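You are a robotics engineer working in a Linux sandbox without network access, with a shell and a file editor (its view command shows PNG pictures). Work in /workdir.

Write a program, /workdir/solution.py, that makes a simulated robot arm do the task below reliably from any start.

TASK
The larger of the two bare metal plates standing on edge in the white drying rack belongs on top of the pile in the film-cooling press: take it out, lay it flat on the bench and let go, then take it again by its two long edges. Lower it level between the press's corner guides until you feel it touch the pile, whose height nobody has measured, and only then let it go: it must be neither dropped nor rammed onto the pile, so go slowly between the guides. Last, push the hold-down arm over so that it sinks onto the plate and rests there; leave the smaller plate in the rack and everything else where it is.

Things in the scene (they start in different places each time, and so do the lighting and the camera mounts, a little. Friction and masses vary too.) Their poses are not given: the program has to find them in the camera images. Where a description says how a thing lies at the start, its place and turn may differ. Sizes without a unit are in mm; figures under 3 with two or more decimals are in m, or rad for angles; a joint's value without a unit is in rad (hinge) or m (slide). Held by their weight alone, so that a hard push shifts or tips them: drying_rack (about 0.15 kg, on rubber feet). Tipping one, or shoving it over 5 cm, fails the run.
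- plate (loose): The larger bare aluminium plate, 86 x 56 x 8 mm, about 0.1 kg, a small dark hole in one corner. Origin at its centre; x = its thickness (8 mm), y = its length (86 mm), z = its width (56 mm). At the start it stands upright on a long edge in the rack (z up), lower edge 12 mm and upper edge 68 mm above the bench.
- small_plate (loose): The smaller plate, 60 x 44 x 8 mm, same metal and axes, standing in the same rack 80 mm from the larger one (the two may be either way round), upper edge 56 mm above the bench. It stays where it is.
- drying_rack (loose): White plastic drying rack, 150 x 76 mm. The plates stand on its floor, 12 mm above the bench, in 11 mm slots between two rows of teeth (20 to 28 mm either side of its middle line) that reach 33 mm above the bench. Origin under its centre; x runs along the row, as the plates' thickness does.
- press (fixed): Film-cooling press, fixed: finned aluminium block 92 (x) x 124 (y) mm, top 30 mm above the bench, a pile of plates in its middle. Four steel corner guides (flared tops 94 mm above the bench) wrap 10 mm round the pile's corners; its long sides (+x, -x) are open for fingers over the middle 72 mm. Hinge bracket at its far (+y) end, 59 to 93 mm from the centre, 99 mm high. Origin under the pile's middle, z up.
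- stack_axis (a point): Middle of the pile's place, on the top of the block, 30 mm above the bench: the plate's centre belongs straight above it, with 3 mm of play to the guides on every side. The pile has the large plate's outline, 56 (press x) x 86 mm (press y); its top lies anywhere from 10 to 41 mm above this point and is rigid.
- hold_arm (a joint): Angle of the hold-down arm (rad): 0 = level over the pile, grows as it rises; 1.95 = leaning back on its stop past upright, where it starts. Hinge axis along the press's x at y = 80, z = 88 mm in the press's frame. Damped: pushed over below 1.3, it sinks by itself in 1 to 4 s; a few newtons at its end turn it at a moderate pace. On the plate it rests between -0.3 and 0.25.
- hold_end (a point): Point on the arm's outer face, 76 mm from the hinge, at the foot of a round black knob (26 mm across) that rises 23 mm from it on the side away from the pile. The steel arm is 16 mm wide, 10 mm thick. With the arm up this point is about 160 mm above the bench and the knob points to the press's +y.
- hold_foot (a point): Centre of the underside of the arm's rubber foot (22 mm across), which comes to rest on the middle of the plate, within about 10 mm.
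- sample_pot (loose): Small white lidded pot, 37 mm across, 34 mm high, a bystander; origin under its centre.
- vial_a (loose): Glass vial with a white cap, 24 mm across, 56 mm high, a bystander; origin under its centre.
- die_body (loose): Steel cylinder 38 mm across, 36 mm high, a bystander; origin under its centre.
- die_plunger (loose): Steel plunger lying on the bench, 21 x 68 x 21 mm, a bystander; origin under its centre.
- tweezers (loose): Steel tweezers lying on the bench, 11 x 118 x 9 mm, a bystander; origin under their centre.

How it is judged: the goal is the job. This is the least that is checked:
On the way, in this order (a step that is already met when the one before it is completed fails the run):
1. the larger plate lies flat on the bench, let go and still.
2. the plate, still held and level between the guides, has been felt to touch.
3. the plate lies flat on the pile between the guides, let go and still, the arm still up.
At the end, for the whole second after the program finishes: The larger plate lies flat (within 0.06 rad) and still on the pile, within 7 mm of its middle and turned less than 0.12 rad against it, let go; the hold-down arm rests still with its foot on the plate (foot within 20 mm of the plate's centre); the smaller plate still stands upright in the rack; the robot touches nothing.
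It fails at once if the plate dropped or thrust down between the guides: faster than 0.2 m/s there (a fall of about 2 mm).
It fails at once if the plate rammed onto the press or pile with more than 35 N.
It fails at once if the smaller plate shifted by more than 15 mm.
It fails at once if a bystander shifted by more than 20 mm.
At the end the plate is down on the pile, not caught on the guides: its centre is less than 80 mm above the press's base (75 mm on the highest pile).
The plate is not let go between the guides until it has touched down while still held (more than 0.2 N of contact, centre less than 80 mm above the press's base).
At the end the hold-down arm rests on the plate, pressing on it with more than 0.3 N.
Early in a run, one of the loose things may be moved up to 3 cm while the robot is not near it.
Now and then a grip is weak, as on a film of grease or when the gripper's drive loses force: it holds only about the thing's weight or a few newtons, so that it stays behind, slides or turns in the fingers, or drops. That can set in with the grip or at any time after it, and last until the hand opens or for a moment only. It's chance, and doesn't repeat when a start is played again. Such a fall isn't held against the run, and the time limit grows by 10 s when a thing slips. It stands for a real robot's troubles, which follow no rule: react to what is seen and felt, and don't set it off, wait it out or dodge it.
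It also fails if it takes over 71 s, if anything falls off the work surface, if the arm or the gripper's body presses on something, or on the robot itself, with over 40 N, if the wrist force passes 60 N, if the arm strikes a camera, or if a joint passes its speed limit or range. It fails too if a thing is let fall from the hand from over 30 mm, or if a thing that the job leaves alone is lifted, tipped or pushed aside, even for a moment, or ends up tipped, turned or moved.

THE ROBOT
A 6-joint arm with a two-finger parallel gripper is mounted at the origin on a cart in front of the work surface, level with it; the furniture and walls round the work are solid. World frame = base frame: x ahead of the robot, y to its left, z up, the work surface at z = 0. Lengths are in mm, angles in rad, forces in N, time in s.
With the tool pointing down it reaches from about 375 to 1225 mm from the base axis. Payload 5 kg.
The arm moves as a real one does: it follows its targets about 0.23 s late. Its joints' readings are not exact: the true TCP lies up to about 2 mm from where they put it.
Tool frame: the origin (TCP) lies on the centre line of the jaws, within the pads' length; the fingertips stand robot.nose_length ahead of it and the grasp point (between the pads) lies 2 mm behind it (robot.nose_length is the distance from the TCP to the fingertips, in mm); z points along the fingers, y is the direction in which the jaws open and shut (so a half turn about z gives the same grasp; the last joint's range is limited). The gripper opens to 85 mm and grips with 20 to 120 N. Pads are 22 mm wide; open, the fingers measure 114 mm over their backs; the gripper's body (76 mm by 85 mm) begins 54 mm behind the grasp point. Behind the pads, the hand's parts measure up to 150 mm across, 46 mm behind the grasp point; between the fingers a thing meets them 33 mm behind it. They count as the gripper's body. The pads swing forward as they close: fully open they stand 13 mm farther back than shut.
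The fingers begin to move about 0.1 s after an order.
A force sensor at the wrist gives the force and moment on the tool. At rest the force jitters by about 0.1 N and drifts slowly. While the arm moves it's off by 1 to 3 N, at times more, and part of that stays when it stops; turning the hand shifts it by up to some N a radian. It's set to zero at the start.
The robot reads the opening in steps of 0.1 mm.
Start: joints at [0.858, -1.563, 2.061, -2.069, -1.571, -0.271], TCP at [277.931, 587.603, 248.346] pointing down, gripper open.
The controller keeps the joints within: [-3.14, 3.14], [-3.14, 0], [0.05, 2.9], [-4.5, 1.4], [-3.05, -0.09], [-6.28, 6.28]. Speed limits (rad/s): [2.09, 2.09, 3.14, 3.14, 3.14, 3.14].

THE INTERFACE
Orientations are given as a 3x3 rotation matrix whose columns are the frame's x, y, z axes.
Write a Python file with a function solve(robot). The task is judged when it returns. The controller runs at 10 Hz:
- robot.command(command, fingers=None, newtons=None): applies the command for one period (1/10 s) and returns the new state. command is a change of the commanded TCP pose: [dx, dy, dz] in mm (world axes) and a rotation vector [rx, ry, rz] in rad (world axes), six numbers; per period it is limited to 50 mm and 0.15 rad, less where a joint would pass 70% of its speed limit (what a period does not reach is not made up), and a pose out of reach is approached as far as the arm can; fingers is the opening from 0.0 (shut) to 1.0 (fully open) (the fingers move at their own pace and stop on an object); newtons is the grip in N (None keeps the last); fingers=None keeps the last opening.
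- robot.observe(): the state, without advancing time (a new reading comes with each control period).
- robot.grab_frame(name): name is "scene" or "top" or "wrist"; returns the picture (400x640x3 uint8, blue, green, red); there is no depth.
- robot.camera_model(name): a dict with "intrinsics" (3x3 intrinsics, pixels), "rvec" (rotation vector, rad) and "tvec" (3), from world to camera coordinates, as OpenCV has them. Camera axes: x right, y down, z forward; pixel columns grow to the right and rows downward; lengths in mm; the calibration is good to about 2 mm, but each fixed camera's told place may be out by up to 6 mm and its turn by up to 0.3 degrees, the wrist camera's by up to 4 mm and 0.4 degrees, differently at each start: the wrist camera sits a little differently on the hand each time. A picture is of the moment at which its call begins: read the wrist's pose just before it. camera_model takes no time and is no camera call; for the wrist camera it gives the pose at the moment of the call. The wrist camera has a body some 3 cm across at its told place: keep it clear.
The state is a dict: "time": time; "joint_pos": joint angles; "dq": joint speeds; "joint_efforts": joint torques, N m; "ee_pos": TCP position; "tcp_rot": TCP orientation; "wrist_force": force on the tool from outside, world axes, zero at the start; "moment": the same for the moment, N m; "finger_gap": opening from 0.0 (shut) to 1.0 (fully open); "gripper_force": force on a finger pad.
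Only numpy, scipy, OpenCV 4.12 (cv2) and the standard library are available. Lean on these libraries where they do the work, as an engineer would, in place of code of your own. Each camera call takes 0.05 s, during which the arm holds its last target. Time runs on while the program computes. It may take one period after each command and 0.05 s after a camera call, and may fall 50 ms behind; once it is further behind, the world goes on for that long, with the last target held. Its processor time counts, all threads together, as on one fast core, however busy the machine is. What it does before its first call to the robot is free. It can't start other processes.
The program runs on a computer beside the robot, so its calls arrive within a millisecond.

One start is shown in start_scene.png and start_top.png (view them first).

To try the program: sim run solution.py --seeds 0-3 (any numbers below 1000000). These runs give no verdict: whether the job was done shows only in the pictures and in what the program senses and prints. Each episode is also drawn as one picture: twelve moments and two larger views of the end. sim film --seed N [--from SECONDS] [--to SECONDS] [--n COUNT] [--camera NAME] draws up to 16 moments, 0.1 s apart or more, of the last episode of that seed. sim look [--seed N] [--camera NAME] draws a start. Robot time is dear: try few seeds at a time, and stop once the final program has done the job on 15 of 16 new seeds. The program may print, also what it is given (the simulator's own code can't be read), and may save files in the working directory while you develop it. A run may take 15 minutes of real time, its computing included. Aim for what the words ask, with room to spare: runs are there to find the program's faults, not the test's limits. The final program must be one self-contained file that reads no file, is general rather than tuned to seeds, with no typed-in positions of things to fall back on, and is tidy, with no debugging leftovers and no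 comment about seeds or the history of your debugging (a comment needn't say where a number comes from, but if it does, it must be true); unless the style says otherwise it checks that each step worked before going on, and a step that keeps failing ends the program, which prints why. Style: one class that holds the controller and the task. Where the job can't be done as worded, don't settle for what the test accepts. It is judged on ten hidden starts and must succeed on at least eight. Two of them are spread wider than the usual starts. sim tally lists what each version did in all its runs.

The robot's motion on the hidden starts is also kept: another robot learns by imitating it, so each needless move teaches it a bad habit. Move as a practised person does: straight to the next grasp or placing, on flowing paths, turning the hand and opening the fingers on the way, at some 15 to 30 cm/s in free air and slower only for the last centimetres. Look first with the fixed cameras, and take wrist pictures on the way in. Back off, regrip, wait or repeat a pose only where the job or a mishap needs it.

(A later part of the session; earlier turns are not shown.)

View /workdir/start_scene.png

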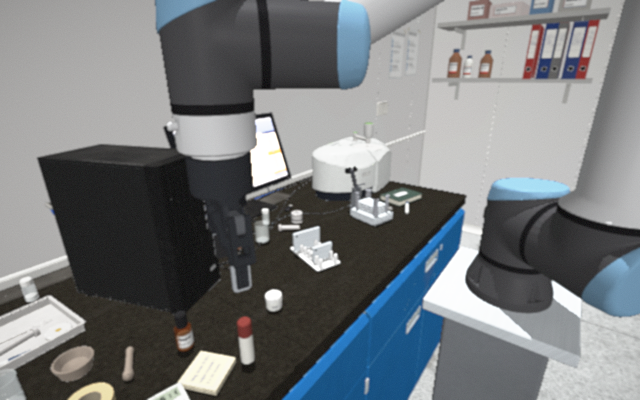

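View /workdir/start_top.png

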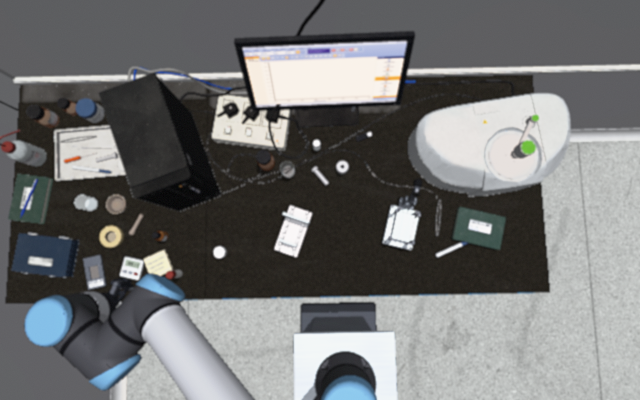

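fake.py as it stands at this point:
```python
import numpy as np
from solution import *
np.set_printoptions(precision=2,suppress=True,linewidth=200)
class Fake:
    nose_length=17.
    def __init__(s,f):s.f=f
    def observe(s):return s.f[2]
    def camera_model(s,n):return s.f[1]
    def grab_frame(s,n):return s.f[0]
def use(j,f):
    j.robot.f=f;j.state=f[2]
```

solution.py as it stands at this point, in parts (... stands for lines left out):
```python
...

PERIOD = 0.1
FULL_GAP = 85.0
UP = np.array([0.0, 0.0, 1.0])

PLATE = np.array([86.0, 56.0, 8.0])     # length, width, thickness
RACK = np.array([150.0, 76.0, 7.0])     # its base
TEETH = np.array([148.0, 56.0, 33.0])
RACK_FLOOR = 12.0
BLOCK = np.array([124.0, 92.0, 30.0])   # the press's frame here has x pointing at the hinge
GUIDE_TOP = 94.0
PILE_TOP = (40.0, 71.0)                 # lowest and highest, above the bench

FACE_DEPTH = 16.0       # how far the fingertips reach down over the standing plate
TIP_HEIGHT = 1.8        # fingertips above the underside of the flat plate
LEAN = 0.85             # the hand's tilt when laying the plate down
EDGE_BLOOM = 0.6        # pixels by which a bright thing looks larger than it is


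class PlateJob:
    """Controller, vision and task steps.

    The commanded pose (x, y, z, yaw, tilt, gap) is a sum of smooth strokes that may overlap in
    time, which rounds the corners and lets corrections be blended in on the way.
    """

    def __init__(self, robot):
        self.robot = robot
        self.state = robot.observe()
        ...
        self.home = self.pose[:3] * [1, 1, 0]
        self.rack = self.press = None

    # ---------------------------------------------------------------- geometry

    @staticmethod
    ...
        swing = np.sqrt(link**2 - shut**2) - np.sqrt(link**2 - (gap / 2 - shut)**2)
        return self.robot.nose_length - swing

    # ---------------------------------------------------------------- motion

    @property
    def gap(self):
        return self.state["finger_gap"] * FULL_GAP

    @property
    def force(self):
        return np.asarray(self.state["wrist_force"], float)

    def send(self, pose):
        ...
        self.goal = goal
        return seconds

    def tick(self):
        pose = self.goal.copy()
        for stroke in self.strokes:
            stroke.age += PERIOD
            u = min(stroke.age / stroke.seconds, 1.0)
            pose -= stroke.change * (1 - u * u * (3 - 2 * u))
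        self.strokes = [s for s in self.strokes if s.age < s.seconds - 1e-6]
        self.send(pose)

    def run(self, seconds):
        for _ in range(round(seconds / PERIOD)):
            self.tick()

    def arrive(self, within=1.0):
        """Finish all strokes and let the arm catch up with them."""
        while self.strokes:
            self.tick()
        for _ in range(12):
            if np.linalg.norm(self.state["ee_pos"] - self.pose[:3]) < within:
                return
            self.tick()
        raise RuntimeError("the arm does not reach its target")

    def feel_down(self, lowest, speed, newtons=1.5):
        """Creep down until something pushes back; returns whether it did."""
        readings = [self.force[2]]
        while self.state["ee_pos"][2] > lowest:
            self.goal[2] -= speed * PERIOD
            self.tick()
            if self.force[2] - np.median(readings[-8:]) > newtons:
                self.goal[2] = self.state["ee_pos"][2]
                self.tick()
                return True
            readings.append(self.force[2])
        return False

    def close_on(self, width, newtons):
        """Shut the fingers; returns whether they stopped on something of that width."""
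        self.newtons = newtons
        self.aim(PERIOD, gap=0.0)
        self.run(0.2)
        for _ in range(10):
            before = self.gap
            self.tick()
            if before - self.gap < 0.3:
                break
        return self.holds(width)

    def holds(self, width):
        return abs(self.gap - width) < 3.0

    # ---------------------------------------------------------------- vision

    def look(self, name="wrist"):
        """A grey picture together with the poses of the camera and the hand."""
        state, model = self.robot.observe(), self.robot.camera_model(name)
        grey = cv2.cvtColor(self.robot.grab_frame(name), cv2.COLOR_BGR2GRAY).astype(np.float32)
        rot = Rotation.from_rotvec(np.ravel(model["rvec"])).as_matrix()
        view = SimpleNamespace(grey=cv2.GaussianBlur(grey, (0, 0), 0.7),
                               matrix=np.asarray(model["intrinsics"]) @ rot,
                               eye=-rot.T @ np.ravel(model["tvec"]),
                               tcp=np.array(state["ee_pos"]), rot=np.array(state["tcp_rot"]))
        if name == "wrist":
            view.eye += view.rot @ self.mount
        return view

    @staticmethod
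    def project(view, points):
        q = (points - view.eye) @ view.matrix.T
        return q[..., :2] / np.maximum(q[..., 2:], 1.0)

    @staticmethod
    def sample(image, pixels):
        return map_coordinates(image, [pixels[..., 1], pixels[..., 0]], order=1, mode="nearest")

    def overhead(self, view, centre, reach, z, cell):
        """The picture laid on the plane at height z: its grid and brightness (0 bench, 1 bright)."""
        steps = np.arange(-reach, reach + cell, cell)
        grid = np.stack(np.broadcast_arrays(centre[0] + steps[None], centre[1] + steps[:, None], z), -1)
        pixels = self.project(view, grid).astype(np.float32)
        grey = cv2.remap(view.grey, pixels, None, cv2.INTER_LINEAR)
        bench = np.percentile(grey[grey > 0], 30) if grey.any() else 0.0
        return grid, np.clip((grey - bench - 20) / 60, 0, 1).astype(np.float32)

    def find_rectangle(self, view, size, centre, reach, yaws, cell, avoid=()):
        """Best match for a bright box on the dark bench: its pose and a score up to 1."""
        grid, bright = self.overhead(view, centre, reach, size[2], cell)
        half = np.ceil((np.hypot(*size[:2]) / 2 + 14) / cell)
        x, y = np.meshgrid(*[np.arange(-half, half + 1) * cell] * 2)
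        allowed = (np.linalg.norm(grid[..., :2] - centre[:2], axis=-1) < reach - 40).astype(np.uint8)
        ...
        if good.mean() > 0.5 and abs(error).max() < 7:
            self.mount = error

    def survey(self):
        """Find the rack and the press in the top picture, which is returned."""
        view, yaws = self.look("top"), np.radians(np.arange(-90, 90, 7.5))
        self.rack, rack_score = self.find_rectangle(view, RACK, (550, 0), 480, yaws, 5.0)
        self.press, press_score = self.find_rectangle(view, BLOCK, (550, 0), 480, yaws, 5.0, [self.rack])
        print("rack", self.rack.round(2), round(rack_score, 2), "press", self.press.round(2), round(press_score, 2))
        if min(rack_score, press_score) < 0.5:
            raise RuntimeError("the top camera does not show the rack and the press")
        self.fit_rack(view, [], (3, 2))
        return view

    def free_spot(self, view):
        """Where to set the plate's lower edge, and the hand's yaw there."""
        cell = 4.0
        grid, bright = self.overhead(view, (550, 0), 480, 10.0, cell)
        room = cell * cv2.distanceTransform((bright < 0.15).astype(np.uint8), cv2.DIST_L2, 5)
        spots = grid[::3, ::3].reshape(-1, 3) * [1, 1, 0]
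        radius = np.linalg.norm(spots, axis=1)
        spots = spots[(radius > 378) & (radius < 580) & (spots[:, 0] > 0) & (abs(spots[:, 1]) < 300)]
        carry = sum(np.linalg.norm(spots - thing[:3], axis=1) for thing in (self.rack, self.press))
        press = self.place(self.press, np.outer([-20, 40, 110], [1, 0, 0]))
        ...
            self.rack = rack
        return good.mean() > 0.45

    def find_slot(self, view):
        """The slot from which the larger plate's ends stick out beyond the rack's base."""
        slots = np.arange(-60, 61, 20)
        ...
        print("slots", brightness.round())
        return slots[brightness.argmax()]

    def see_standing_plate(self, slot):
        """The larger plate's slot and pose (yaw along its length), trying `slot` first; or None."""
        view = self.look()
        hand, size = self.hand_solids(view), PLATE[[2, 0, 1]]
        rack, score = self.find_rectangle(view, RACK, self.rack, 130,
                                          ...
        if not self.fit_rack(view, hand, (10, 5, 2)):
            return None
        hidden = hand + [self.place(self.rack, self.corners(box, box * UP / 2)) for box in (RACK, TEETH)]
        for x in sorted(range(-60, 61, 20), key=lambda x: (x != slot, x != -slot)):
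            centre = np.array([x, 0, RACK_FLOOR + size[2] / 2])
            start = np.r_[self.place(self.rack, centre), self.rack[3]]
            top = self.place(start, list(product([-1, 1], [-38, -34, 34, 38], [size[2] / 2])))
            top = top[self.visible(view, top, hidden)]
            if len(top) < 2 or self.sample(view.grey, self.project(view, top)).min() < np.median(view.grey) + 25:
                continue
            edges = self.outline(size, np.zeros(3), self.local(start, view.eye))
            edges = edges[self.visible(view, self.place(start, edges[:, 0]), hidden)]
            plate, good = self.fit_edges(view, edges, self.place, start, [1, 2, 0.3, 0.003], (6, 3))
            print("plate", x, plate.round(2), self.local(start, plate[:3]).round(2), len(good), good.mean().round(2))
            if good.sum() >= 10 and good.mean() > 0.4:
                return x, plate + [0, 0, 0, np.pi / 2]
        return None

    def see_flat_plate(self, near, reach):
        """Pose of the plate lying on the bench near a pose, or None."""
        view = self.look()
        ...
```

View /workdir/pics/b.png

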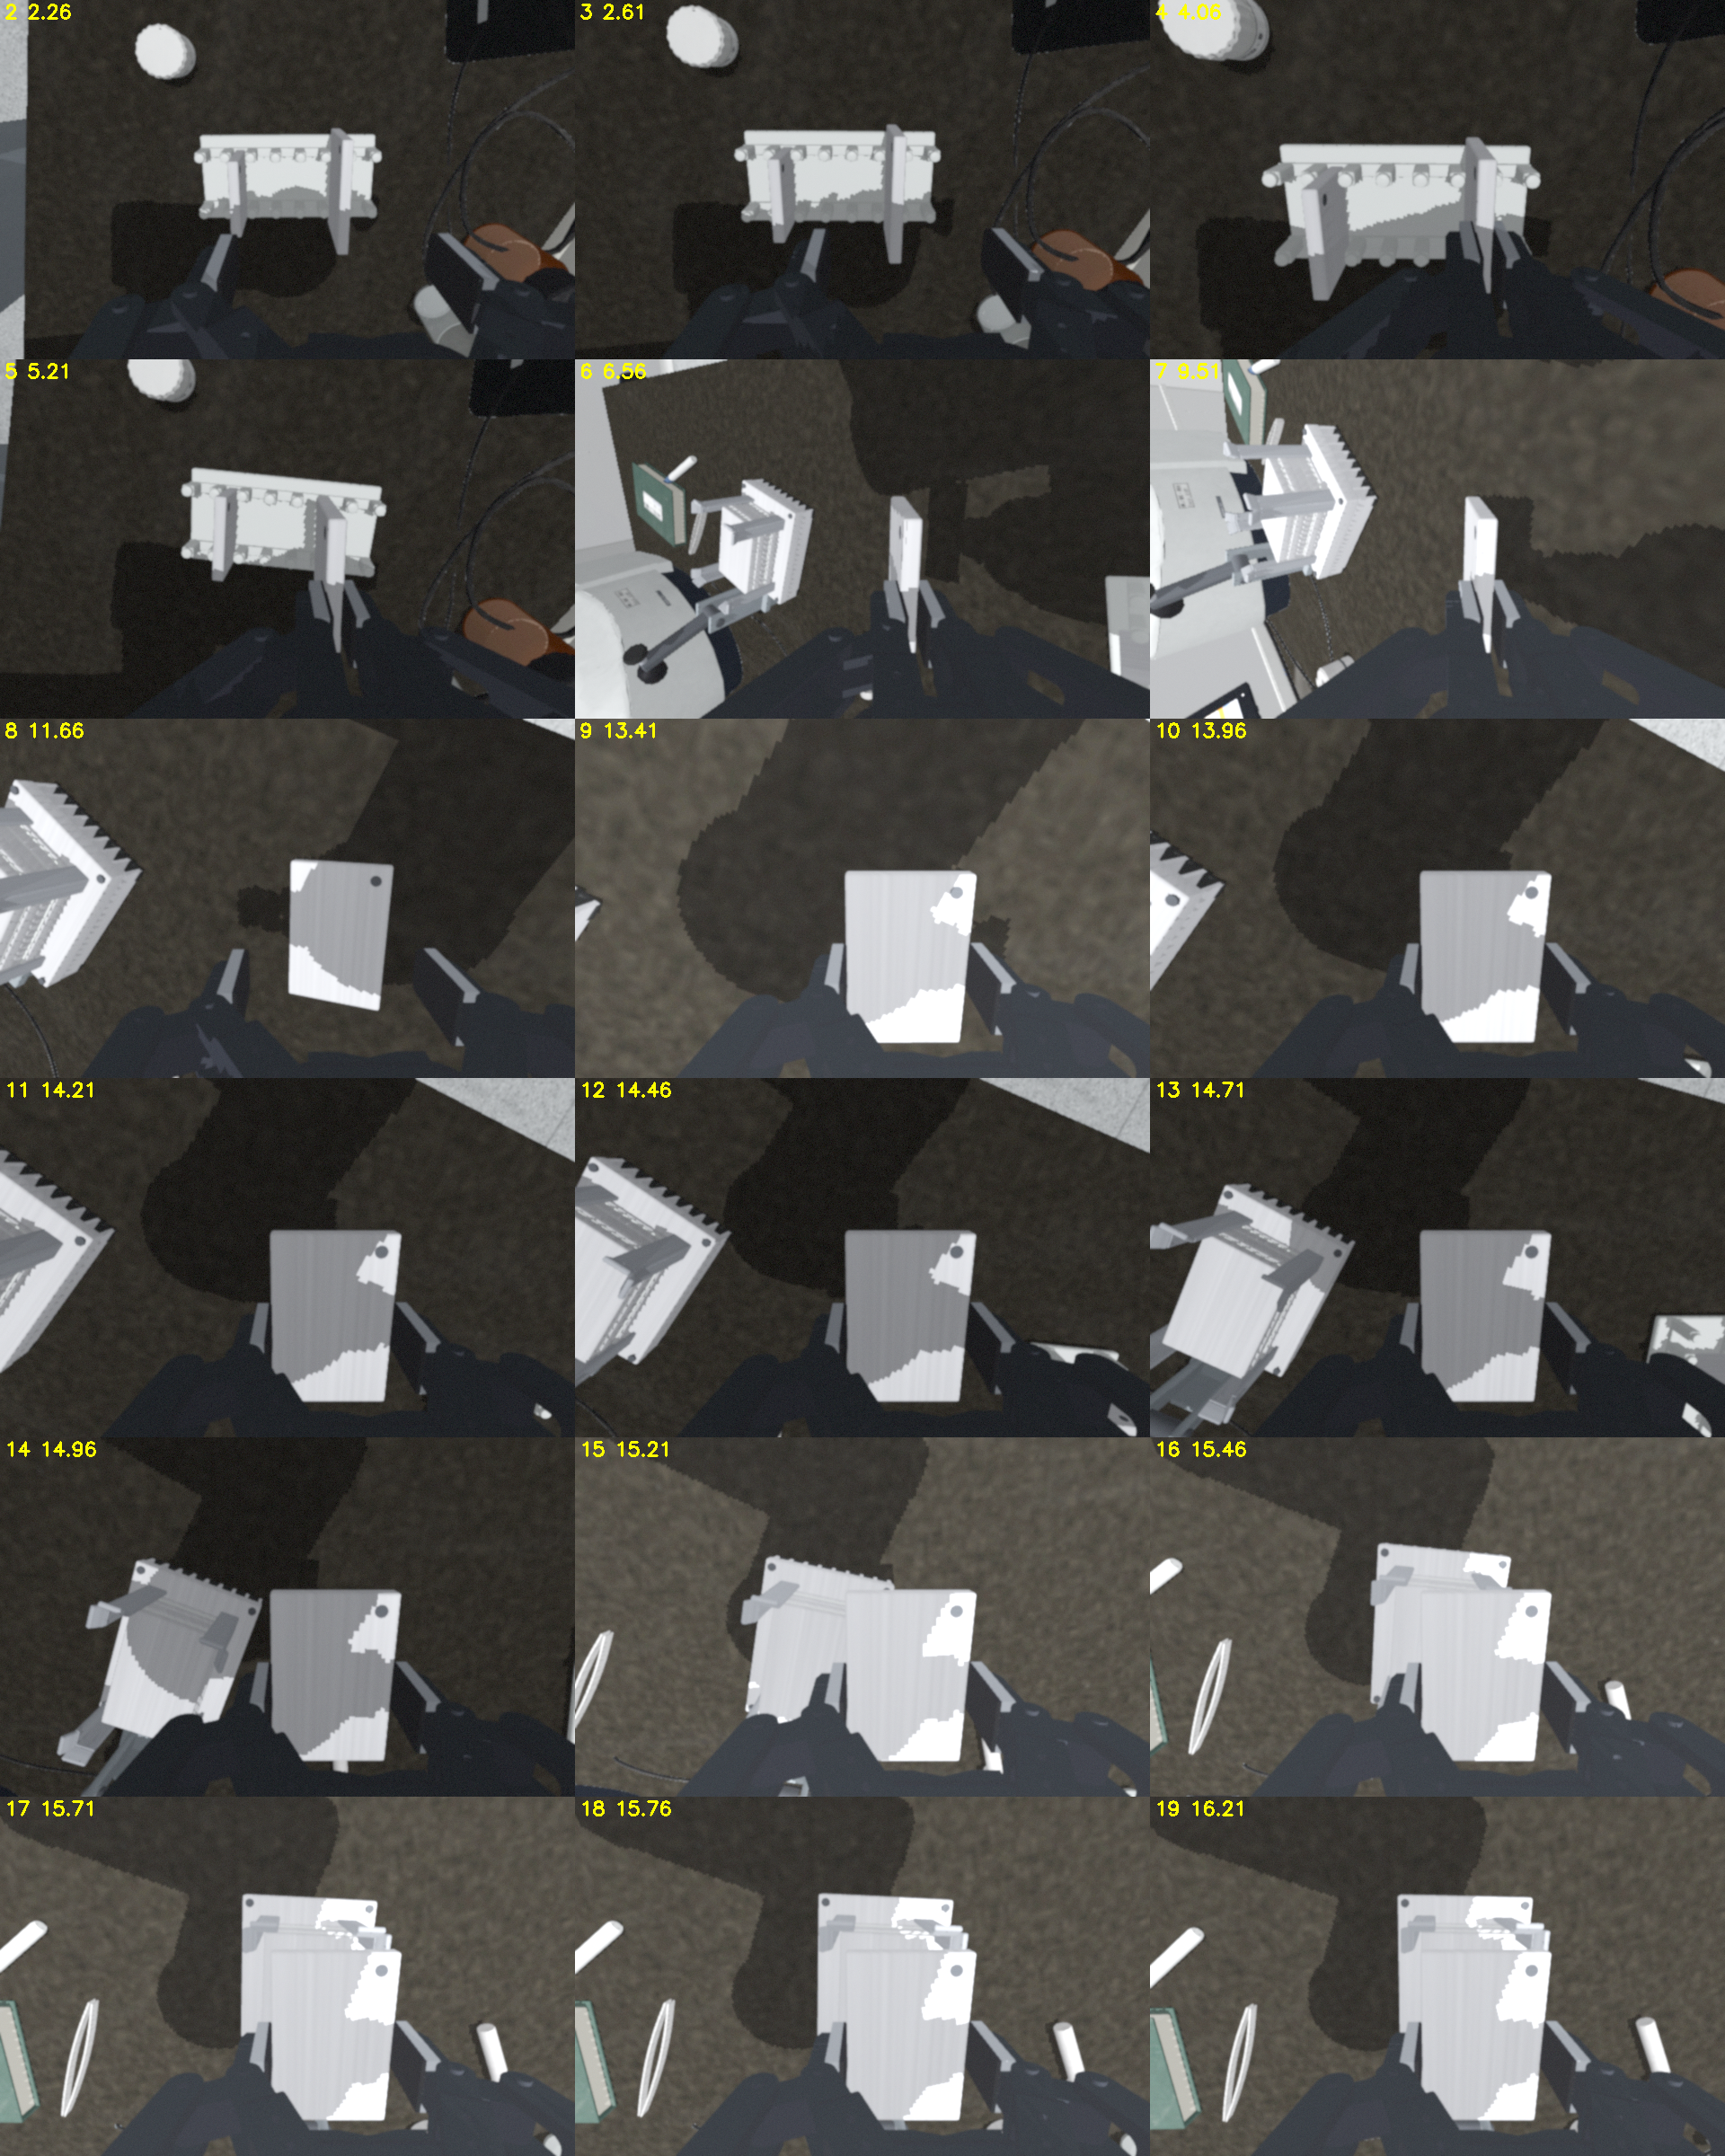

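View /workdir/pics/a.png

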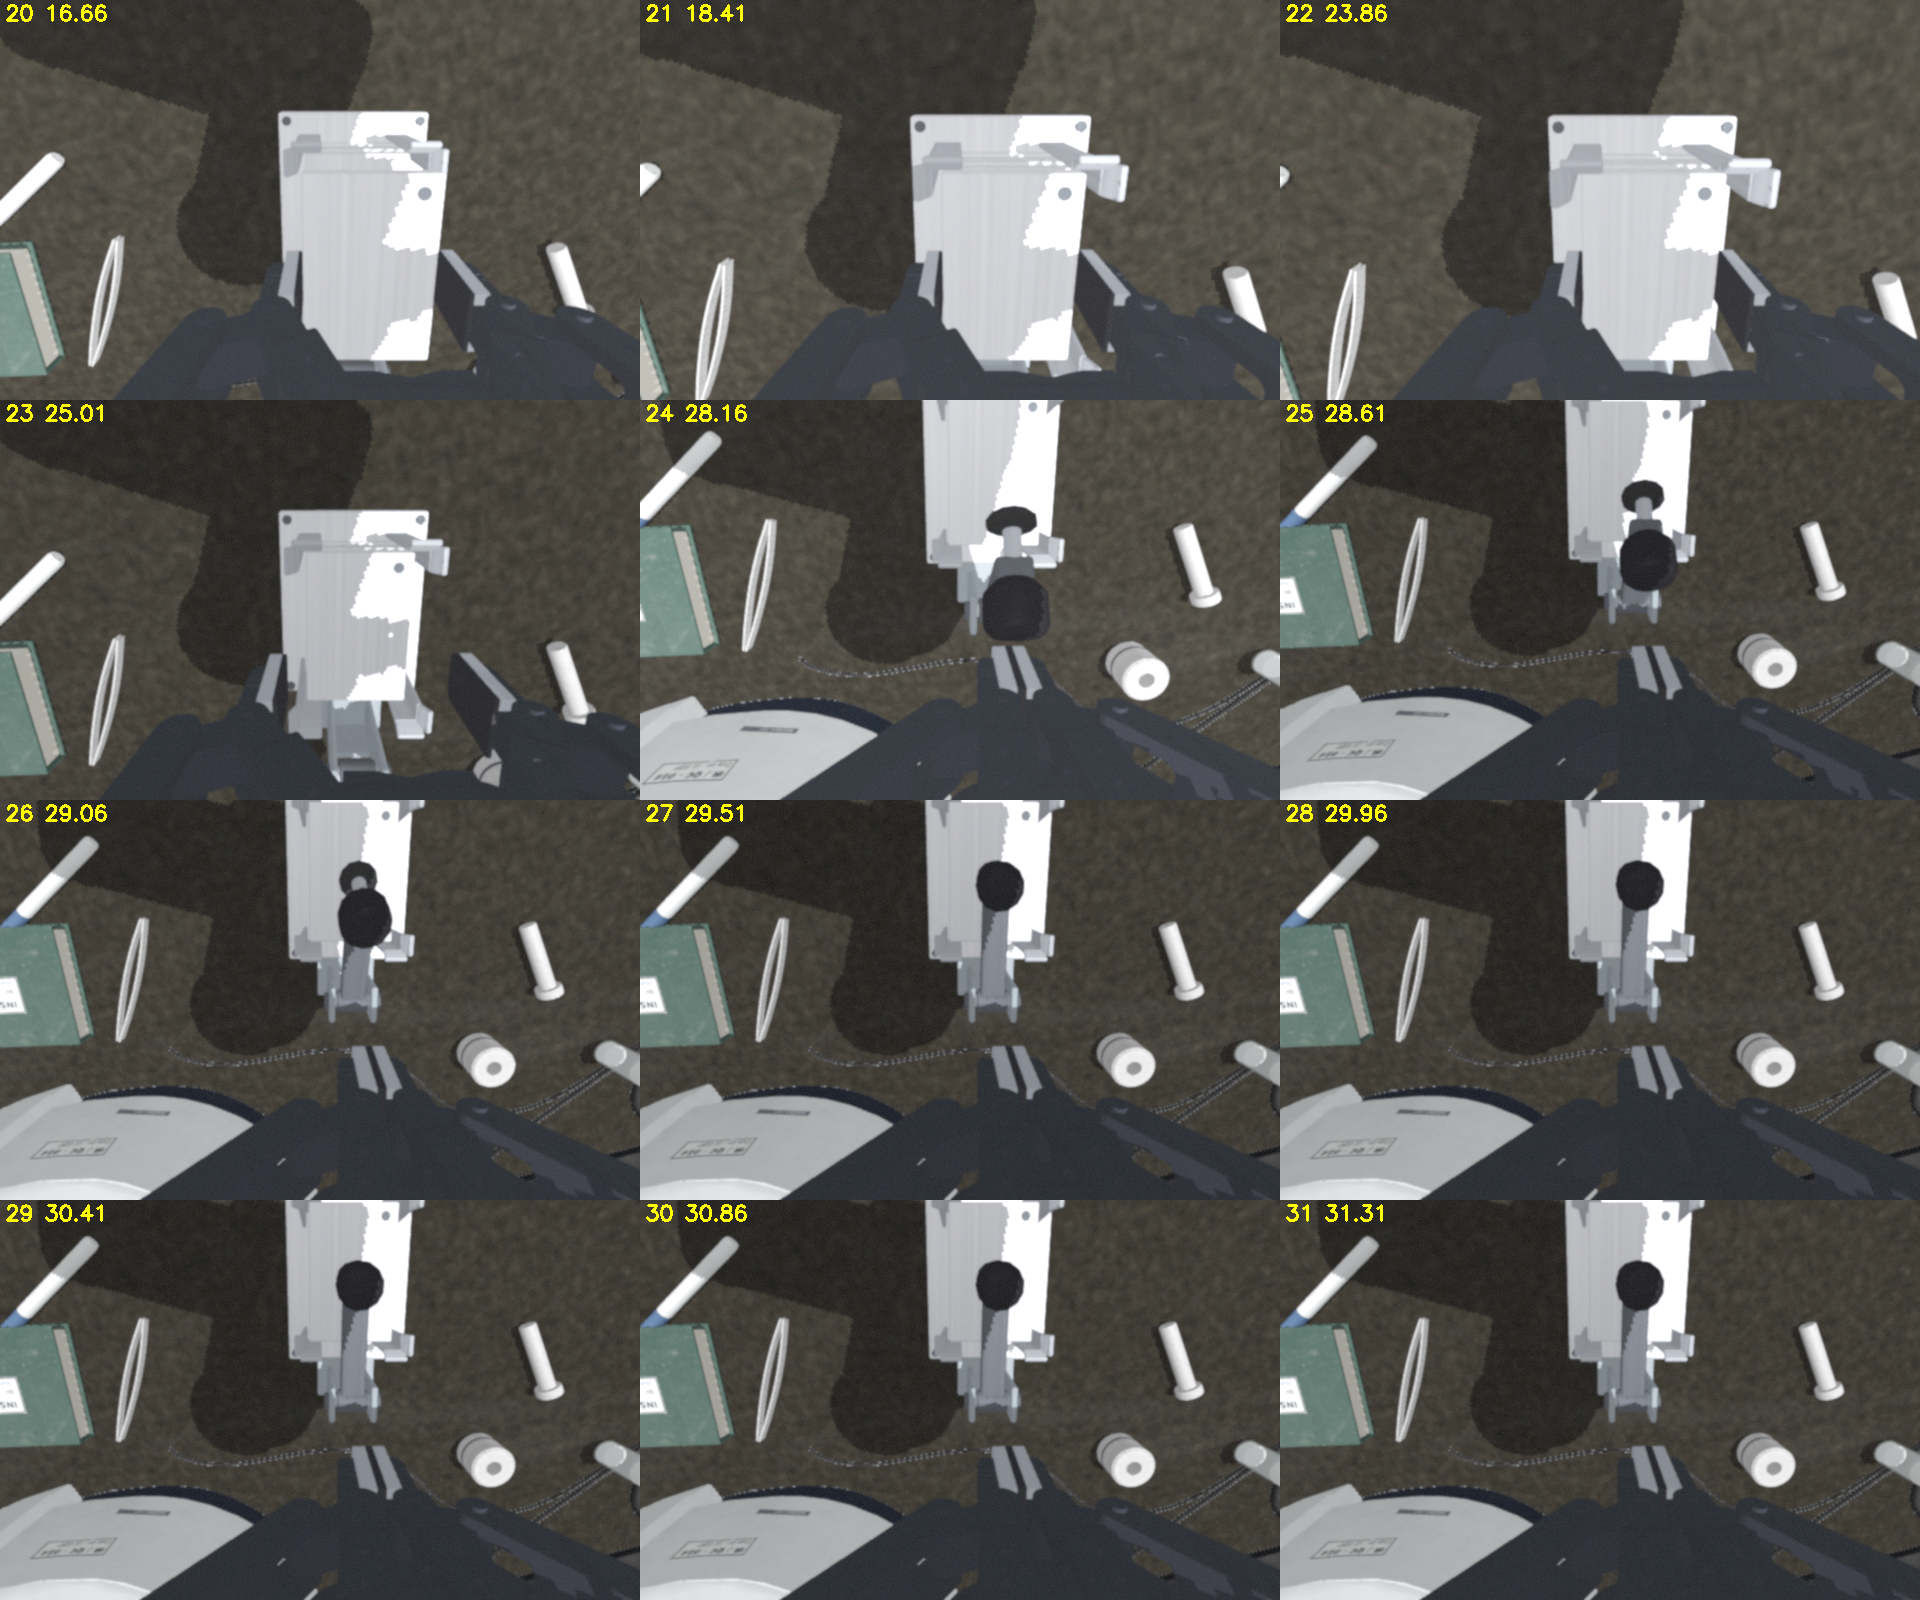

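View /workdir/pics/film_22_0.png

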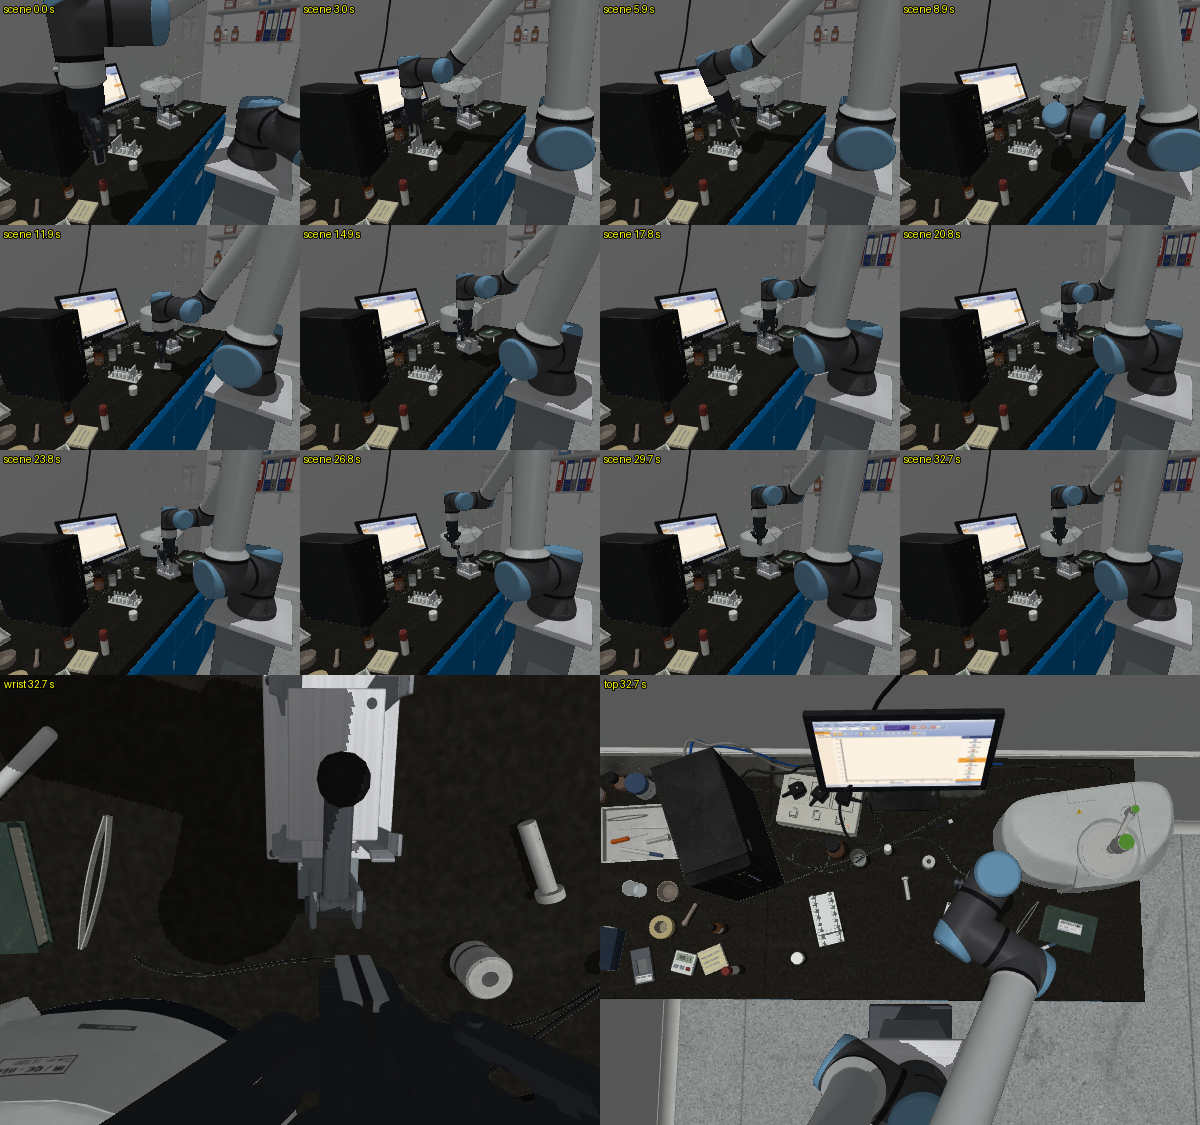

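```bash
cd /workdir; cp solution.py v1.py; python3 - <<'E'
s=open('solution.py').read()
def cut(a,b,new):
    global s
    i=s.index(a);j=s.index(b,i) if b else len(s);s=s[:i]+new+s[j:]
cut('FACE_DEPTH =','class PlateJob','''FACE_DEPTH = 16.0       # how far the fingertips reach down over the standing plate
TIP_HEIGHT = 1.8        # fingertips above the underside of the flat plate
LEAN = 0.85             # the hand's tilt when laying the plate down
CREEP = 4.0             # speed at which the plate meets the bench or the pile
EDGE_BLOOM = 0.6        # pixels by which a bright thing's edge shows too far out
MAX_MISHAPS = 4


''')
cut('    def __init__','    # ---------------------------------------------------------------- geometry','''    class Mishap(Exception):
        """The plate is not where it should be and has to be looked for."""

    def __init__(self, robot):
        self.robot = robot
        self.state = robot.observe()
        rot = np.asarray(self.state["tcp_rot"])
        self.pose = np.r_[self.state["ee_pos"], np.arctan2(rot[1, 0], rot[0, 0]), 0.0, FULL_GAP]
        self.goal = self.pose.copy()
        self.home = self.pose[:3] * [1, 1, 0]
        self.strokes = []
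        self.newtons = None
        self.holding = None             # width of what is in the fingers
        self.mount = np.zeros(3)        # error of the wrist camera's told place, tool frame
        self.top_view = None
        self.rack = self.press = None   # poses (x, y, z, yaw)
        self.slot = None                # the larger plate's place along the rack
        self.plate = None               # its pose on the bench
        self.pile_top = None

''')
cut('    def tick(self)','    # ---------------------------------------------------------------- vision','''    def tick(self):
        """One control period; watches the grip and the wrist force."""
        pose = self.goal.copy()
        for stroke in self.strokes:
            stroke.age += PERIOD
            u = min(stroke.age / stroke.seconds, 1.0)
            pose -= stroke.change * (1 - u * u * (3 - 2 * u))
        self.strokes = [s for s in self.strokes if s.age < s.seconds - 1e-6]
        self.send(pose)
        if self.holding and self.gap < self.holding - 4:
            raise self.Mishap("the plate slipped out of the fingers")
        if np.linalg.norm(self.force) > 40:
            self.send(np.r_[self.tcp + 5 * self.force / np.linalg.norm(self.force), self.pose[3:]])
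            self.halt()
            raise self.Mishap("the hand ran into something")

    def run(self, seconds):
        for _ in range(round(seconds / PERIOD)):
            self.tick()

    def halt(self):
        self.strokes, self.goal = [], self.pose.copy()

    def arrive(self, within):
        """Finish all strokes and let the arm catch up with them."""
        while self.strokes:
            self.tick()
        for _ in range(15):
            if np.linalg.norm(self.tcp - self.pose[:3]) < within:
                return
            self.tick()
        raise RuntimeError("the arm does not reach its target")

    def feel_down(self, slow_from, lowest, fastest):
        """Lower the hand until something pushes back; returns whether it did.

        The speed falls from `fastest` to CREEP as the TCP nears the height `slow_from`.
        """
        readings, speed = [self.force[2]], 0.0
        while self.tcp[2] > lowest:
            speed = min(speed + 8, fastest, CREEP + 4 * max(self.goal[2] - slow_from, 0))
            self.goal[2] -= speed * PERIOD
            self.tick()
            threshold = 1.2 + 0.5 * (self.tcp[2] - self.pose[2] - 0.8).clip(0, 4)
            if len(readings) > 2 and self.force[2] - np.median(readings[-8:]) > threshold:
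                # The arm lags its target, so it takes a short pull upward to stop it at once.
                self.halt()
                self.goal[2] = self.tcp[2]
                self.send(self.goal + [0, 0, 0.15 * speed, 0, 0, 0])
                self.tick()
                return True
            readings.append(self.force[2])
        return False

    def close_to(self, gap):
        """Close the fingers until they stop."""
        self.aim(PERIOD, gap=gap)
        self.run(0.2)
        for _ in range(10):
            before = self.gap
            self.tick()
            if before - self.gap < 0.3:
                return

    def grip(self, width, newtons):
        """Take hold of the plate across `width`; a grip that feels weak is made afresh."""
        self.newtons = newtons
        for _ in range(2):
            self.close_to(0.0)
            print("grip", round(self.gap, 1), round(self.state["gripper_force"], 1), self.force)
            if abs(self.gap - width) > 3:
                break
            if self.state["gripper_force"] > newtons / 2:
                self.holding = width
                return
            self.release(width + 8)
        raise self.Mishap("the fingers did not get a firm hold of the plate")

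    def release(self, gap):
        self.holding = None
        self.aim(PERIOD, gap=gap)
        for _ in range(10):
            self.tick()
            if self.gap > gap - 2:
                return
        raise RuntimeError("the fingers do not open")

''')
s=s.replace('''    @property
    def force(self)''','''    @property
    def tcp(self):
        return np.asarray(self.state["ee_pos"], float)

    @property
    def force(self)''')
s=s.replace('''    # ---------------------------------------------------------------- motion
''','''    @property
    def hang(self):
        """Distance from the TCP down to the underside of the plate held by its edges."""
        return self.nose(PLATE[1]) + TIP_HEIGHT

    # ---------------------------------------------------------------- motion
''')
cut('    def survey','    def free_spot','''    def survey(self):
        """Find the rack, the larger plate's slot and the press in the top picture."""
        view, yaws = self.look("top"), np.radians(np.arange(-90, 90, 7.5))
        self.rack, rack_score = self.find_rectangle(view, RACK, *WORK_AREA, yaws, 5.0)
        self.press, press_score = self.find_rectangle(view, BLOCK, *WORK_AREA, yaws, 5.0, [self.rack])
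        print("rack", self.rack.round(2), round(rack_score, 2), "press", self.press.round(2), round(press_score, 2))
        if min(rack_score, press_score) < 0.45:
            raise RuntimeError("the top camera does not show the rack and the press")
        self.fit_rack(view, [], (3, 2))

        def ends_stick_out(x):
            ends = product([x - 1, x + 1], [-41, 41], [RACK_FLOOR + PLATE[1]])
            floor = product([x - 1, x + 1], [-28, 28], [RACK_FLOOR])
            ends, floor = self.brightness(view, self.place(self.rack, [list(ends), list(floor)])).mean(1)
            return ends / floor

        self.slot, self.top_view = max(SLOTS, key=ends_stick_out), view

''')
s=s.replace("GUIDE_TOP = 94.0","GUIDE_TOP = 94.0").replace("RACK_FLOOR = 12.0","RACK_FLOOR = 12.0\nSLOTS = range(-60, 61, 20)")
s=s.replace("UP = np.array([0.0, 0.0, 1.0])","UP = np.array([0.0, 0.0, 1.0])\nWORK_AREA = ((550.0, 0.0), 480.0)       # centre and radius of the region that is searched")
s=s.replace('''    def overhead(''','''    def brightness(self, view, points):
        return self.sample(view.grey, self.project(view, points))

    def overhead(''')
s=s.replace("def free_spot(self, view):","def free_spot(self):")
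s=s.replace('''self.overhead(view, (550, 0), 480, 10.0, cell)
''','''self.overhead(self.top_view, *WORK_AREA, 10.0, cell)
        in_rack = abs(self.local(self.rack, grid.reshape(-1, 3))[:, :2]) < RACK[:2] / 2
        bright[in_rack.all(1).reshape(bright.shape)] = 1
''')
cut('    def find_slot','    def see_standing_plate','')
s=s.replace('''    def see_standing_plate(self, slot):
        """The larger plate's slot and pose (yaw along its length), trying `slot` first; or None."""
''','''    def see_standing_plate(self):
        """Pose of the larger plate in the rack (yaw along its length), or None."""
''').replace("sorted(range(-60, 61, 20), key=lambda x: (x != slot, x != -slot))","sorted(SLOTS, key=lambda x: (x != self.slot, x != -self.slot))")
s=s.replace("self.sample(view.grey, self.project(view, top)).min()","self.brightness(view, top).min()")
s=s.replace("                return x, plate + [0","                self.slot = x\n                return plate + [0")
s=s.replace("list(product([-1, 1], [-38, -34, 34, 38], [size[2] / 2]))","list(product([0], [-38, -36, -34, 34, 36, 38], [size[2] / 2]))")
s=s.replace("[1, 2, 0.3, 0.003], (6, 3)","[1.5, 3, 0.3, 0.003], (9, 5, 2.5)")
cut('    def see_flat_plate',None,'''    def see_flat_plate(self, near, reach, yaws):
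        """Pose of the plate lying on the bench within `reach` of a place, or None."""
        view = self.look()
        plate, score = self.find_rectangle(view, PLATE, near, reach + 40, yaws, 3.0, [self.rack, self.press])
        edges = self.outline(PLATE, PLATE * UP / 2, self.local(plate, view.eye))
        edges = edges[self.visible(view, self.place(plate, edges[:, 0]), self.hand_solids(view))]
        if score < 0.45 or len(edges) < 50:
            return None
        plate, good = self.fit_edges(view, edges, self.place, plate, [5, 5, 0.5, 0.1], (10, 5, 2.5))
        print("flat", plate.round(2), round(score, 2), len(good), good.mean().round(2), "expected", near.round(2))
        return plate if good.mean() > 0.65 else None

    def see_held_plate(self, view, expected=None):
        """Centre (tool frame) and pitch of the plate held by its edges, or None if it is far off.

        Over the bright press its edges are faint, so there the `expected` pose guides the search.
        """
        def to_world(pose, points):
            return (Rotation.from_euler("y", pose[3]).apply(points) + pose[:3]) @ view.rot.T + view.tcp

        guided = expected is not None
        start = expected if guided else np.r_[0, 0, self.hang - PLATE[2] / 2, 0]
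        edges = self.outline(PLATE, np.zeros(3), (view.eye - view.tcp) @ view.rot - start[:3])
        edges = edges[self.visible(view, to_world(start, edges[:, 0]), self.hand_solids(view))]
        pose, good = self.fit_edges(view, edges, to_world, start, [0.3, 0.1, 2, 0.05] if guided else [3, 1, 2, 0.05],
                                    (8, 4, 2) if guided else (14, 7, 2.5))
        print("held", guided, (pose - start).round(3), len(good), good.mean().round(2))
        return pose if good.mean() > (0.25 if guided else 0.6) else None

    def see_press(self, view):
        """Refine the press's pose from the outline of its block; returns whether that worked."""
        hidden = self.hand_solids(view) + [self.corners(PLATE + 4, UP * (self.hang - 4)) @ view.rot.T + view.tcp]
        for sx, sy in product((-1, 1), repeat=2):
            hidden.append(self.place(self.press, self.corners([20, 20, 64], [sx * 44, sy * 29, 62])))
        x, y, z = BLOCK / [2, 2, 1]
        edges = np.vstack([self.edge([-x, 2 - y, z], [-x, y - 2, z], [-1, 0, 0])]
                          + [self.edge([2 - x, s * y, z], [x - 2, s * y, z], [0, s, 0]) for s in (-1, 1)])
        edges = edges[self.visible(view, self.place(self.press, edges[:, 0]), hidden)]
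        if len(edges) < 25:
            return False
        press, good = self.fit_edges(view, edges, self.place, self.press * [1, 1, 0, 1], [10, 10, 0.7, 0.1],
                                     (28, 12, 5, 2.5))
        print("press", press.round(3), len(good), good.mean().round(2), view.tcp.round())
        sides = edges[:, 2, 1] != 0
        if good[sides].sum() < 12 or good[~sides].sum() < 12 or good.mean() < 0.6:
            return False
        self.press = press
        return True

    def see_knob_down(self):
        """Mask of what is dark round the knob's resting place on the plate, or None if it is not there."""
        view, plate_top = self.look(), self.pile_top + PLATE[2]
        x, y = np.meshgrid(*[np.arange(-22, 22.1, 0.5)] * 2)
        patch = self.brightness(view, self.place(self.press, np.stack([x + 4, y, 0 * x + plate_top + 42], -1)))
        dark = patch < 0.3 * np.percentile(patch, 80)
        print("knob", dark[np.hypot(x, y) < 9].mean().round(2), dark.sum(), x[dark].mean().round(1) if dark.any() else 0, y[dark].mean().round(1) if dark.any() else 0)
        return dark if dark[np.hypot(x, y) < 9].mean() > 0.85 else None

    # ---------------------------------------------------------------- task
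    # Each step returns the step that follows it.

    def approach_rack(self):
        """Swing in to the rack from the robot's side, clear of the furniture behind it."""
        yaw = self.nearest_yaw(self.rack[3] + np.pi / 2, np.pi / 2)
        self.run(self.aim(1.0, xy=self.place(self.rack, [self.slot - 60, 0, 0])[:2], z=190, yaw=yaw) - 0.7)
        self.aim(1.2, xy=self.place(self.rack, [self.slot, 0, 0])[:2], z=125)
        self.run(0.9)
        return self.take_from_rack

    def take_from_rack(self):
        """Take the standing plate by its faces, near its upper edge."""
        plate = self.see_standing_plate()
        if plate is None:
            self.arrive(3.0)
            plate = self.see_standing_plate()
        if plate is None:
            raise self.Mishap("the larger plate is not seen in the rack")
        shift = np.linalg.norm(plate[:2] - self.goal[:2])
        self.run(self.aim(0.5 + shift / 200, xy=plate[:2], yaw=self.nearest_yaw(plate[3], self.goal[3]), gap=45) - 0.4)
        self.aim(1.0, z=RACK_FLOOR + PLATE[1] - FACE_DEPTH + self.nose(PLATE[2]), gap=32)
        self.run(0.2)
        closer = self.see_standing_plate()
        if closer is not None and np.linalg.norm(closer[:2] - plate[:2]) < 8:
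            self.aim(0.4, xy=closer[:2], yaw=self.nearest_yaw(closer[3], self.goal[3]))
        self.arrive(3.0)
        self.grip(PLATE[2], 40)
        return self.lay_flat

    def lay_flat(self):
        """Set the plate's lower edge on the bench, hand tilted, and let it down on the lower finger."""
        spot, yaw = self.free_spot()
        side = self.heading(yaw - np.pi / 2)
        axis = side * np.sin(LEAN) + UP * np.cos(LEAN)       # from the fingertips back along the hand
        across = UP * np.sin(LEAN) - side * np.cos(LEAN)     # from the lower finger to the upper one

        def tcp_for(lower_tip, gap):
            return lower_tip + across * gap / 2 + axis * self.nose(gap)

        down = tcp_for(spot + axis * (PLATE[1] - FACE_DEPTH), PLATE[2])
        self.run(self.aim(0.7, z=self.goal[2] + 70) - 0.2)
        self.run(self.aim(1.2, xy=down[:2], yaw=yaw, tilt=LEAN) - 0.6)
        self.run(self.aim(1.0, z=down[2] + 18))
        if not self.feel_down(down[2] + 1, down[2] - 5, 16):
            print("The plate's edge was not felt on the bench.")
        print("edge down", self.tcp[2] - down[2])
        self.holding = None
        self.send(np.r_[self.pose[:5], self.gap])
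        self.halt()
        for reach, gap, seconds, lead in ((50, 40, 0.8, 0.6), (68, 70, 0.6, 0.6)):
            target = tcp_for(spot + side * reach + UP * 8.5, gap)
            self.aim(seconds, xy=target[:2], z=target[2], gap=gap)
            self.run(lead)
        self.plate = np.r_[spot + side * PLATE[1] / 2, yaw]
        self.aim(0.6, z=self.goal[2] + 15, gap=76)
        self.run(0.2)
        self.run(self.aim(1.0, xy=self.plate[:2], tilt=0.0) - 0.2)
        return self.take_by_edges

    def take_by_edges(self):
        """From above the flat plate, take it by its long edges."""
        plate = self.see_flat_plate(self.plate, 50, self.plate[3] + np.linspace(-0.6, 0.6, 9))
        if plate is None:
            raise self.Mishap("the plate is not seen lying flat where it was let go")
        self.plate = plate
        shift = np.linalg.norm(plate[:2] - self.goal[:2]) + 50 * abs(plate[3] - self.goal[3])
        self.run(self.aim(0.4 + shift / 80, xy=plate[:2], yaw=plate[3]) - 0.3)
        self.aim(0.8, z=self.hang, gap=70)
        self.arrive(1.5)
        self.grip(PLATE[1], 20)
        return self.carry_to_press

    def sits_well(self, held):
        return held is not None and abs(held[3]) < 0.035 and held[2] + PLATE[2] / 2 - self.hang < 4

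    def carry_to_press(self):
        """Bring the plate over the guides, lined up with them."""
        self.aim(0.8, z=GUIDE_TOP + 18 + self.hang)
        self.run(0.5 if np.linalg.norm(self.plate[:2] - self.press[:2]) > 150 else 0.8)
        held = self.see_held_plate(self.look())
        if not self.sits_well(held):
            return self.put_back
        self.run(self.aim(1.2, xy=self.press[:2], yaw=self.press[3] + np.pi) - 0.1)
        sightings = 0
        for _ in range(5):
            view = self.look()
            if self.see_press(view):
                sightings += 1
                yaw = self.press[3] + np.pi
                self.aim(0.5 if sightings == 1 else 0.3, yaw=yaw, xy=(self.press[:3] - self.hand_rot(yaw) @ held[:3])[:2])
            if sightings == 2:
                held = self.see_held_plate(view, held)
                return self.lower_onto_pile if self.sits_well(held) else self.put_back
            self.run(0.3)
        raise RuntimeError("the wrist camera does not show the press clearly")

    def put_back(self):
        """Set a plate that has shifted in the fingers down where it lay, to take it afresh."""
        print("The plate has shifted in the fingers; setting it down.")
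        self.run(self.aim(0.5, xy=self.plate[:2], yaw=self.plate[3]))
        self.run(self.aim(0.8, z=self.hang + 45))
        while self.feel_down(self.hang + 6, self.hang, 12) and self.force[2] < 8 and self.tcp[2] > self.hang + 6:
            pass
        self.release(76)
        raise self.Mishap("the plate had to be put back")

    def lower_onto_pile(self):
        """Lower the plate between the guides until it is felt on the pile, then let go."""
        touched = self.feel_down(PILE_TOP[1] + 3 + self.hang, PILE_TOP[0] - 3 + self.hang, 28)
        self.pile_top = self.tcp[2] - self.hang
        print("pile", touched, self.pile_top, self.force)
        self.look()
        if not touched:
            raise self.Mishap("no touch was felt on the pile")
        if self.pile_top > PILE_TOP[1] + 5:
            self.count_mishap("the plate caught on the guides")
            return self.carry_to_press
        self.release(68)
        return self.lower_arm

    def retake_on_pile(self):
        """Take hold again of a plate that has dropped onto the pile, so as to seat it by feel."""
        self.release(70)
        self.aim(0.4, xy=self.press[:2], yaw=self.press[3] + np.pi)
        self.arrive(1.0)
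        highest = min(PILE_TOP[1], self.goal[2] - self.hang) + PLATE[2]
        for tips in np.arange(highest - 2, PILE_TOP[0], -4.0):
            self.aim(0.3, z=tips + self.nose(PLATE[1]), gap=66)
            self.arrive(1.0)
            self.close_to(PLATE[1] - 4)
            if self.gap > PLATE[1] - 2.5:
                break
            self.release(66)
        else:
            raise RuntimeError("the plate is not found between the guides")
        self.release(66)
        self.aim(0.3, z=self.goal[2] - 2.5)
        self.arrive(0.5)
        self.grip(PLATE[1], 20)
        self.aim(1.0, z=self.goal[2] + 3)
        for _ in range(13):
            self.tick()
            if self.force[2] < -12:
                self.halt()
                self.release(68)
                raise RuntimeError("there is no loose plate on the pile")
        return self.lower_onto_pile

    def lower_arm(self):
        """Reach over the hold-down arm, draw its knob past upright and watch it sink onto the plate."""
        def over(x):
            return self.place(self.press, [x, 0, 0])[:2]

        for _ in range(2):
            self.run(self.aim(1.0, z=202 + self.nose(0)) - 0.4)
            self.aim(1.0, xy=over(156), gap=0.0)
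            self.run(0.8)
            self.aim(0.6, z=148 + self.nose(0))
            self.run(0.5)
            self.aim(1.9, xy=over(86), z=168 + self.nose(0))
            self.run(1.7)
            self.aim(0.6, z=self.goal[2] + 20)
            self.arrive(0.5)
            before = None
            for _ in range(18):
                knob = self.see_knob_down()
                if knob is not None and before is not None and (knob != before).sum() < 0.025 * knob.sum():
                    print("Done: the plate is on the pile and the arm rests on it.")
                    return None
                before = knob
                self.run(0.3)
        raise RuntimeError("the hold-down arm does not come to rest on the plate")

    def find_plate(self):
        """After a mishap, find out where the plate is and go on from there."""
        self.holding = None
        self.halt()
        if np.linalg.norm(self.tcp[:2] - self.press[:2]) < 15:
            return self.retake_on_pile
        lost = self.tcp
        by_rack = np.linalg.norm(lost[:2] - self.rack[:2]) < 90
        self.aim(0.8, z=130 if by_rack else 200, tilt=0.0, gap=76)
        self.arrive(3.0)
        if by_rack and self.see_standing_plate() is not None:
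            return self.take_from_rack
        for back in (0, 90):
            if back:
                self.aim(0.8, xy=(lost - back * self.heading(self.goal[3]))[:2], z=280)
                self.arrive(3.0)
            plate = self.see_flat_plate(lost, 220, np.radians(np.arange(0, 180, 10)))
            if plate is not None:
                self.plate = np.r_[plate[:3], self.nearest_yaw(plate[3], self.press[3] + np.pi)]
                self.run(self.aim(0.8, xy=plate[:2], yaw=self.plate[3]) - 0.4)
                self.run(self.aim(0.9, z=70))
                return self.take_by_edges
        raise RuntimeError("the plate neither stands in the rack nor lies flat on the bench")

    def count_mishap(self, what):
        print(f"Mishap at {self.state['time']:.1f} s: {what}.")
        self.mishaps += 1
        if self.mishaps > MAX_MISHAPS:
            raise RuntimeError(f"too many mishaps; the last: {what}")

    def perform(self):
        self.survey()
        self.calibrate()
        step = self.approach_rack
        while step:
            try:
                step = step()
            except self.Mishap as mishap:
                self.count_mishap(mishap)
                step = self.find_plate


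def solve(robot):
    try:
        PlateJob(robot).perform()
    except RuntimeError as reason:
        print(f"Stopped: {reason}.")
''')
s=s.replace("        self.pile_top = None\n","        self.pile_top = None\n        self.mishaps = 0\n")
open('solution.py','w').write(s)
E
cat > t.py <<'E'
from fake import *
import rl
F,C=rl.load('r_48405');j=PlateJob(Fake(F[0][1:]));j.survey();use(j,F[1][1:]);j.calibrate()
use(j,F[2][1:]);j.see_standing_plate();j.free_spot()
use(j,F[10][1:]);h=j.see_held_plate(j.look())
for i in range(13,23):
    use(j,F[i][1:]);v=j.look();print(i);j.see_held_plate(v,h);j.see_held_plate(v,h+[0,0,0,.06]);j.see_held_plate(v,h-[0,0,3,0]);p=j.press;j.see_press(v);j.press=p
j.see_press(v);j.pile_top=65.4
for i in range(24,30):use(j,F[i][1:]);j.see_knob_down()
E
python3 t.py
```

```text
rack [500.   265.     0.     0.26] 0.69 press [ 475.   -110.      0.     -0.26] 0.68
rack [498.78 265.12  -0.02   0.24] 186 0.99
mount [ 1.2  -2.04  1.41] 0.91
rack [493.14 261.77  -0.16   0.24] 186 0.68
plate 40 [531.88 273.32  39.33   0.24] [ 0.37  2.18 -0.51] 41 0.98
spot [406.  60.   0.] 3.56 34
held False [-0.15 -0.    1.32 -0.  ] 70 1.0
13
held True [-0.1   0.01  0.18  0.  ] 70 1.0
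held True [-0.1   0.    0.17 -0.06] 70 1.0
held True [-0.1   0.    3.16  0.  ] 68 1.0
press [ 466.64 -111.19    5.9    -0.31] 97 0.74 [418.  33. 125.]
14
held True [-0.07  0.01  0.16  0.  ] 70 1.0
held True [-0.08  0.01  0.17 -0.06] 70 0.99
held True [-0.08  0.01  3.16  0.  ] 68 1.0
press [ 469.59 -114.51   -0.72   -0.3 ] 78 0.86 [436. -12. 126.]
15
held True [-0.02  0.05 -0.16  0.  ] 70 0.67
held True [-0.02  0.04 -0.17 -0.06] 70 0.69
held True [-0.02  0.04  2.83  0.  ] 68 0.68
press [ 470.58 -114.34    0.01   -0.3 ] 51 0.76 [455. -57. 127.]
16
held True [-0.06  0.04 -0.14  0.  ] 70 0.61
held True [-0.06  0.04 -0.15 -0.06] 70 0.63
held True [-0.06  0.03  2.85  0.  ] 68 0.62
press [ 471.71 -114.73   -0.65   -0.3 ] 67 1.0 [468. -92. 127.]
17
held True [-0.15  0.07 -0.07  0.  ] 70 0.5
held True [-0.15  0.06 -0.08 -0.06] 70 0.51
held True [-0.14  0.06  2.91  0.  ] 68 0.5
press [ 472.19 -114.85   -0.59   -0.3 ] 58 1.0 [ 474. -107.  126.]
18
held True [-0.21  0.09 -0.02  0.  ] 70 0.5
held True [-0.21  0.08 -0.02 -0.06] 70 0.51
held True [-0.2   0.08  2.96  0.  ] 68 0.5
press [ 472.23 -114.83   -0.64   -0.3 ] 57 1.0 [ 474. -108.  126.]
19
held True [-0.06  0.05 -0.12  0.  ] 70 0.46
held True [-0.07  0.05 -0.12 -0.06] 70 0.47
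held True [-0.07  0.04  2.87  0.  ] 68 0.46
press [ 472.26 -114.86   -0.6    -0.3 ] 57 1.0 [ 473. -112.  126.]
20
held True [ 0.1  -0.01 -0.29  0.  ] 70 0.44
held True [ 0.2  -0.03 -0.36 -0.06] 70 0.47
held True [0.05 0.01 2.76 0.  ] 68 0.44
press [ 472.23 -114.92   -0.72   -0.3 ] 56 1.0 [ 472. -115.  126.]
21
held True [-0.25  0.03 -0.04  0.01] 70 0.5
held True [-0.25  0.03 -0.04 -0.06] 70 0.51
held True [-0.24  0.03  2.94  0.01] 68 0.5
press [ 472.04 -114.77   -0.83   -0.3 ] 48 1.0 [ 472. -115.   88.]
22
held True [-0.26 -0.06 -3.08  0.08] 70 0.49
held True [-0.26 -0.06 -3.08  0.02] 70 0.5
held True [-0.27 -0.07 -0.04  0.08] 68 0.49
press [ 471.95 -114.66   -0.49   -0.3 ] 52 1.0 [ 472. -115.   80.]
press [ 471.95 -114.66   -0.49   -0.3 ] 52 1.0 [ 472. -115.   80.]
knob 0.0 599 18.9 5.0
knob 0.33 820 8.0 1.8
knob 0.76 2289 9.9 2.1
knob 1.0 2024 4.0 0.3
knob 1.0 1988 3.7 0.3
knob 1.0 1985 3.7 0.3
```

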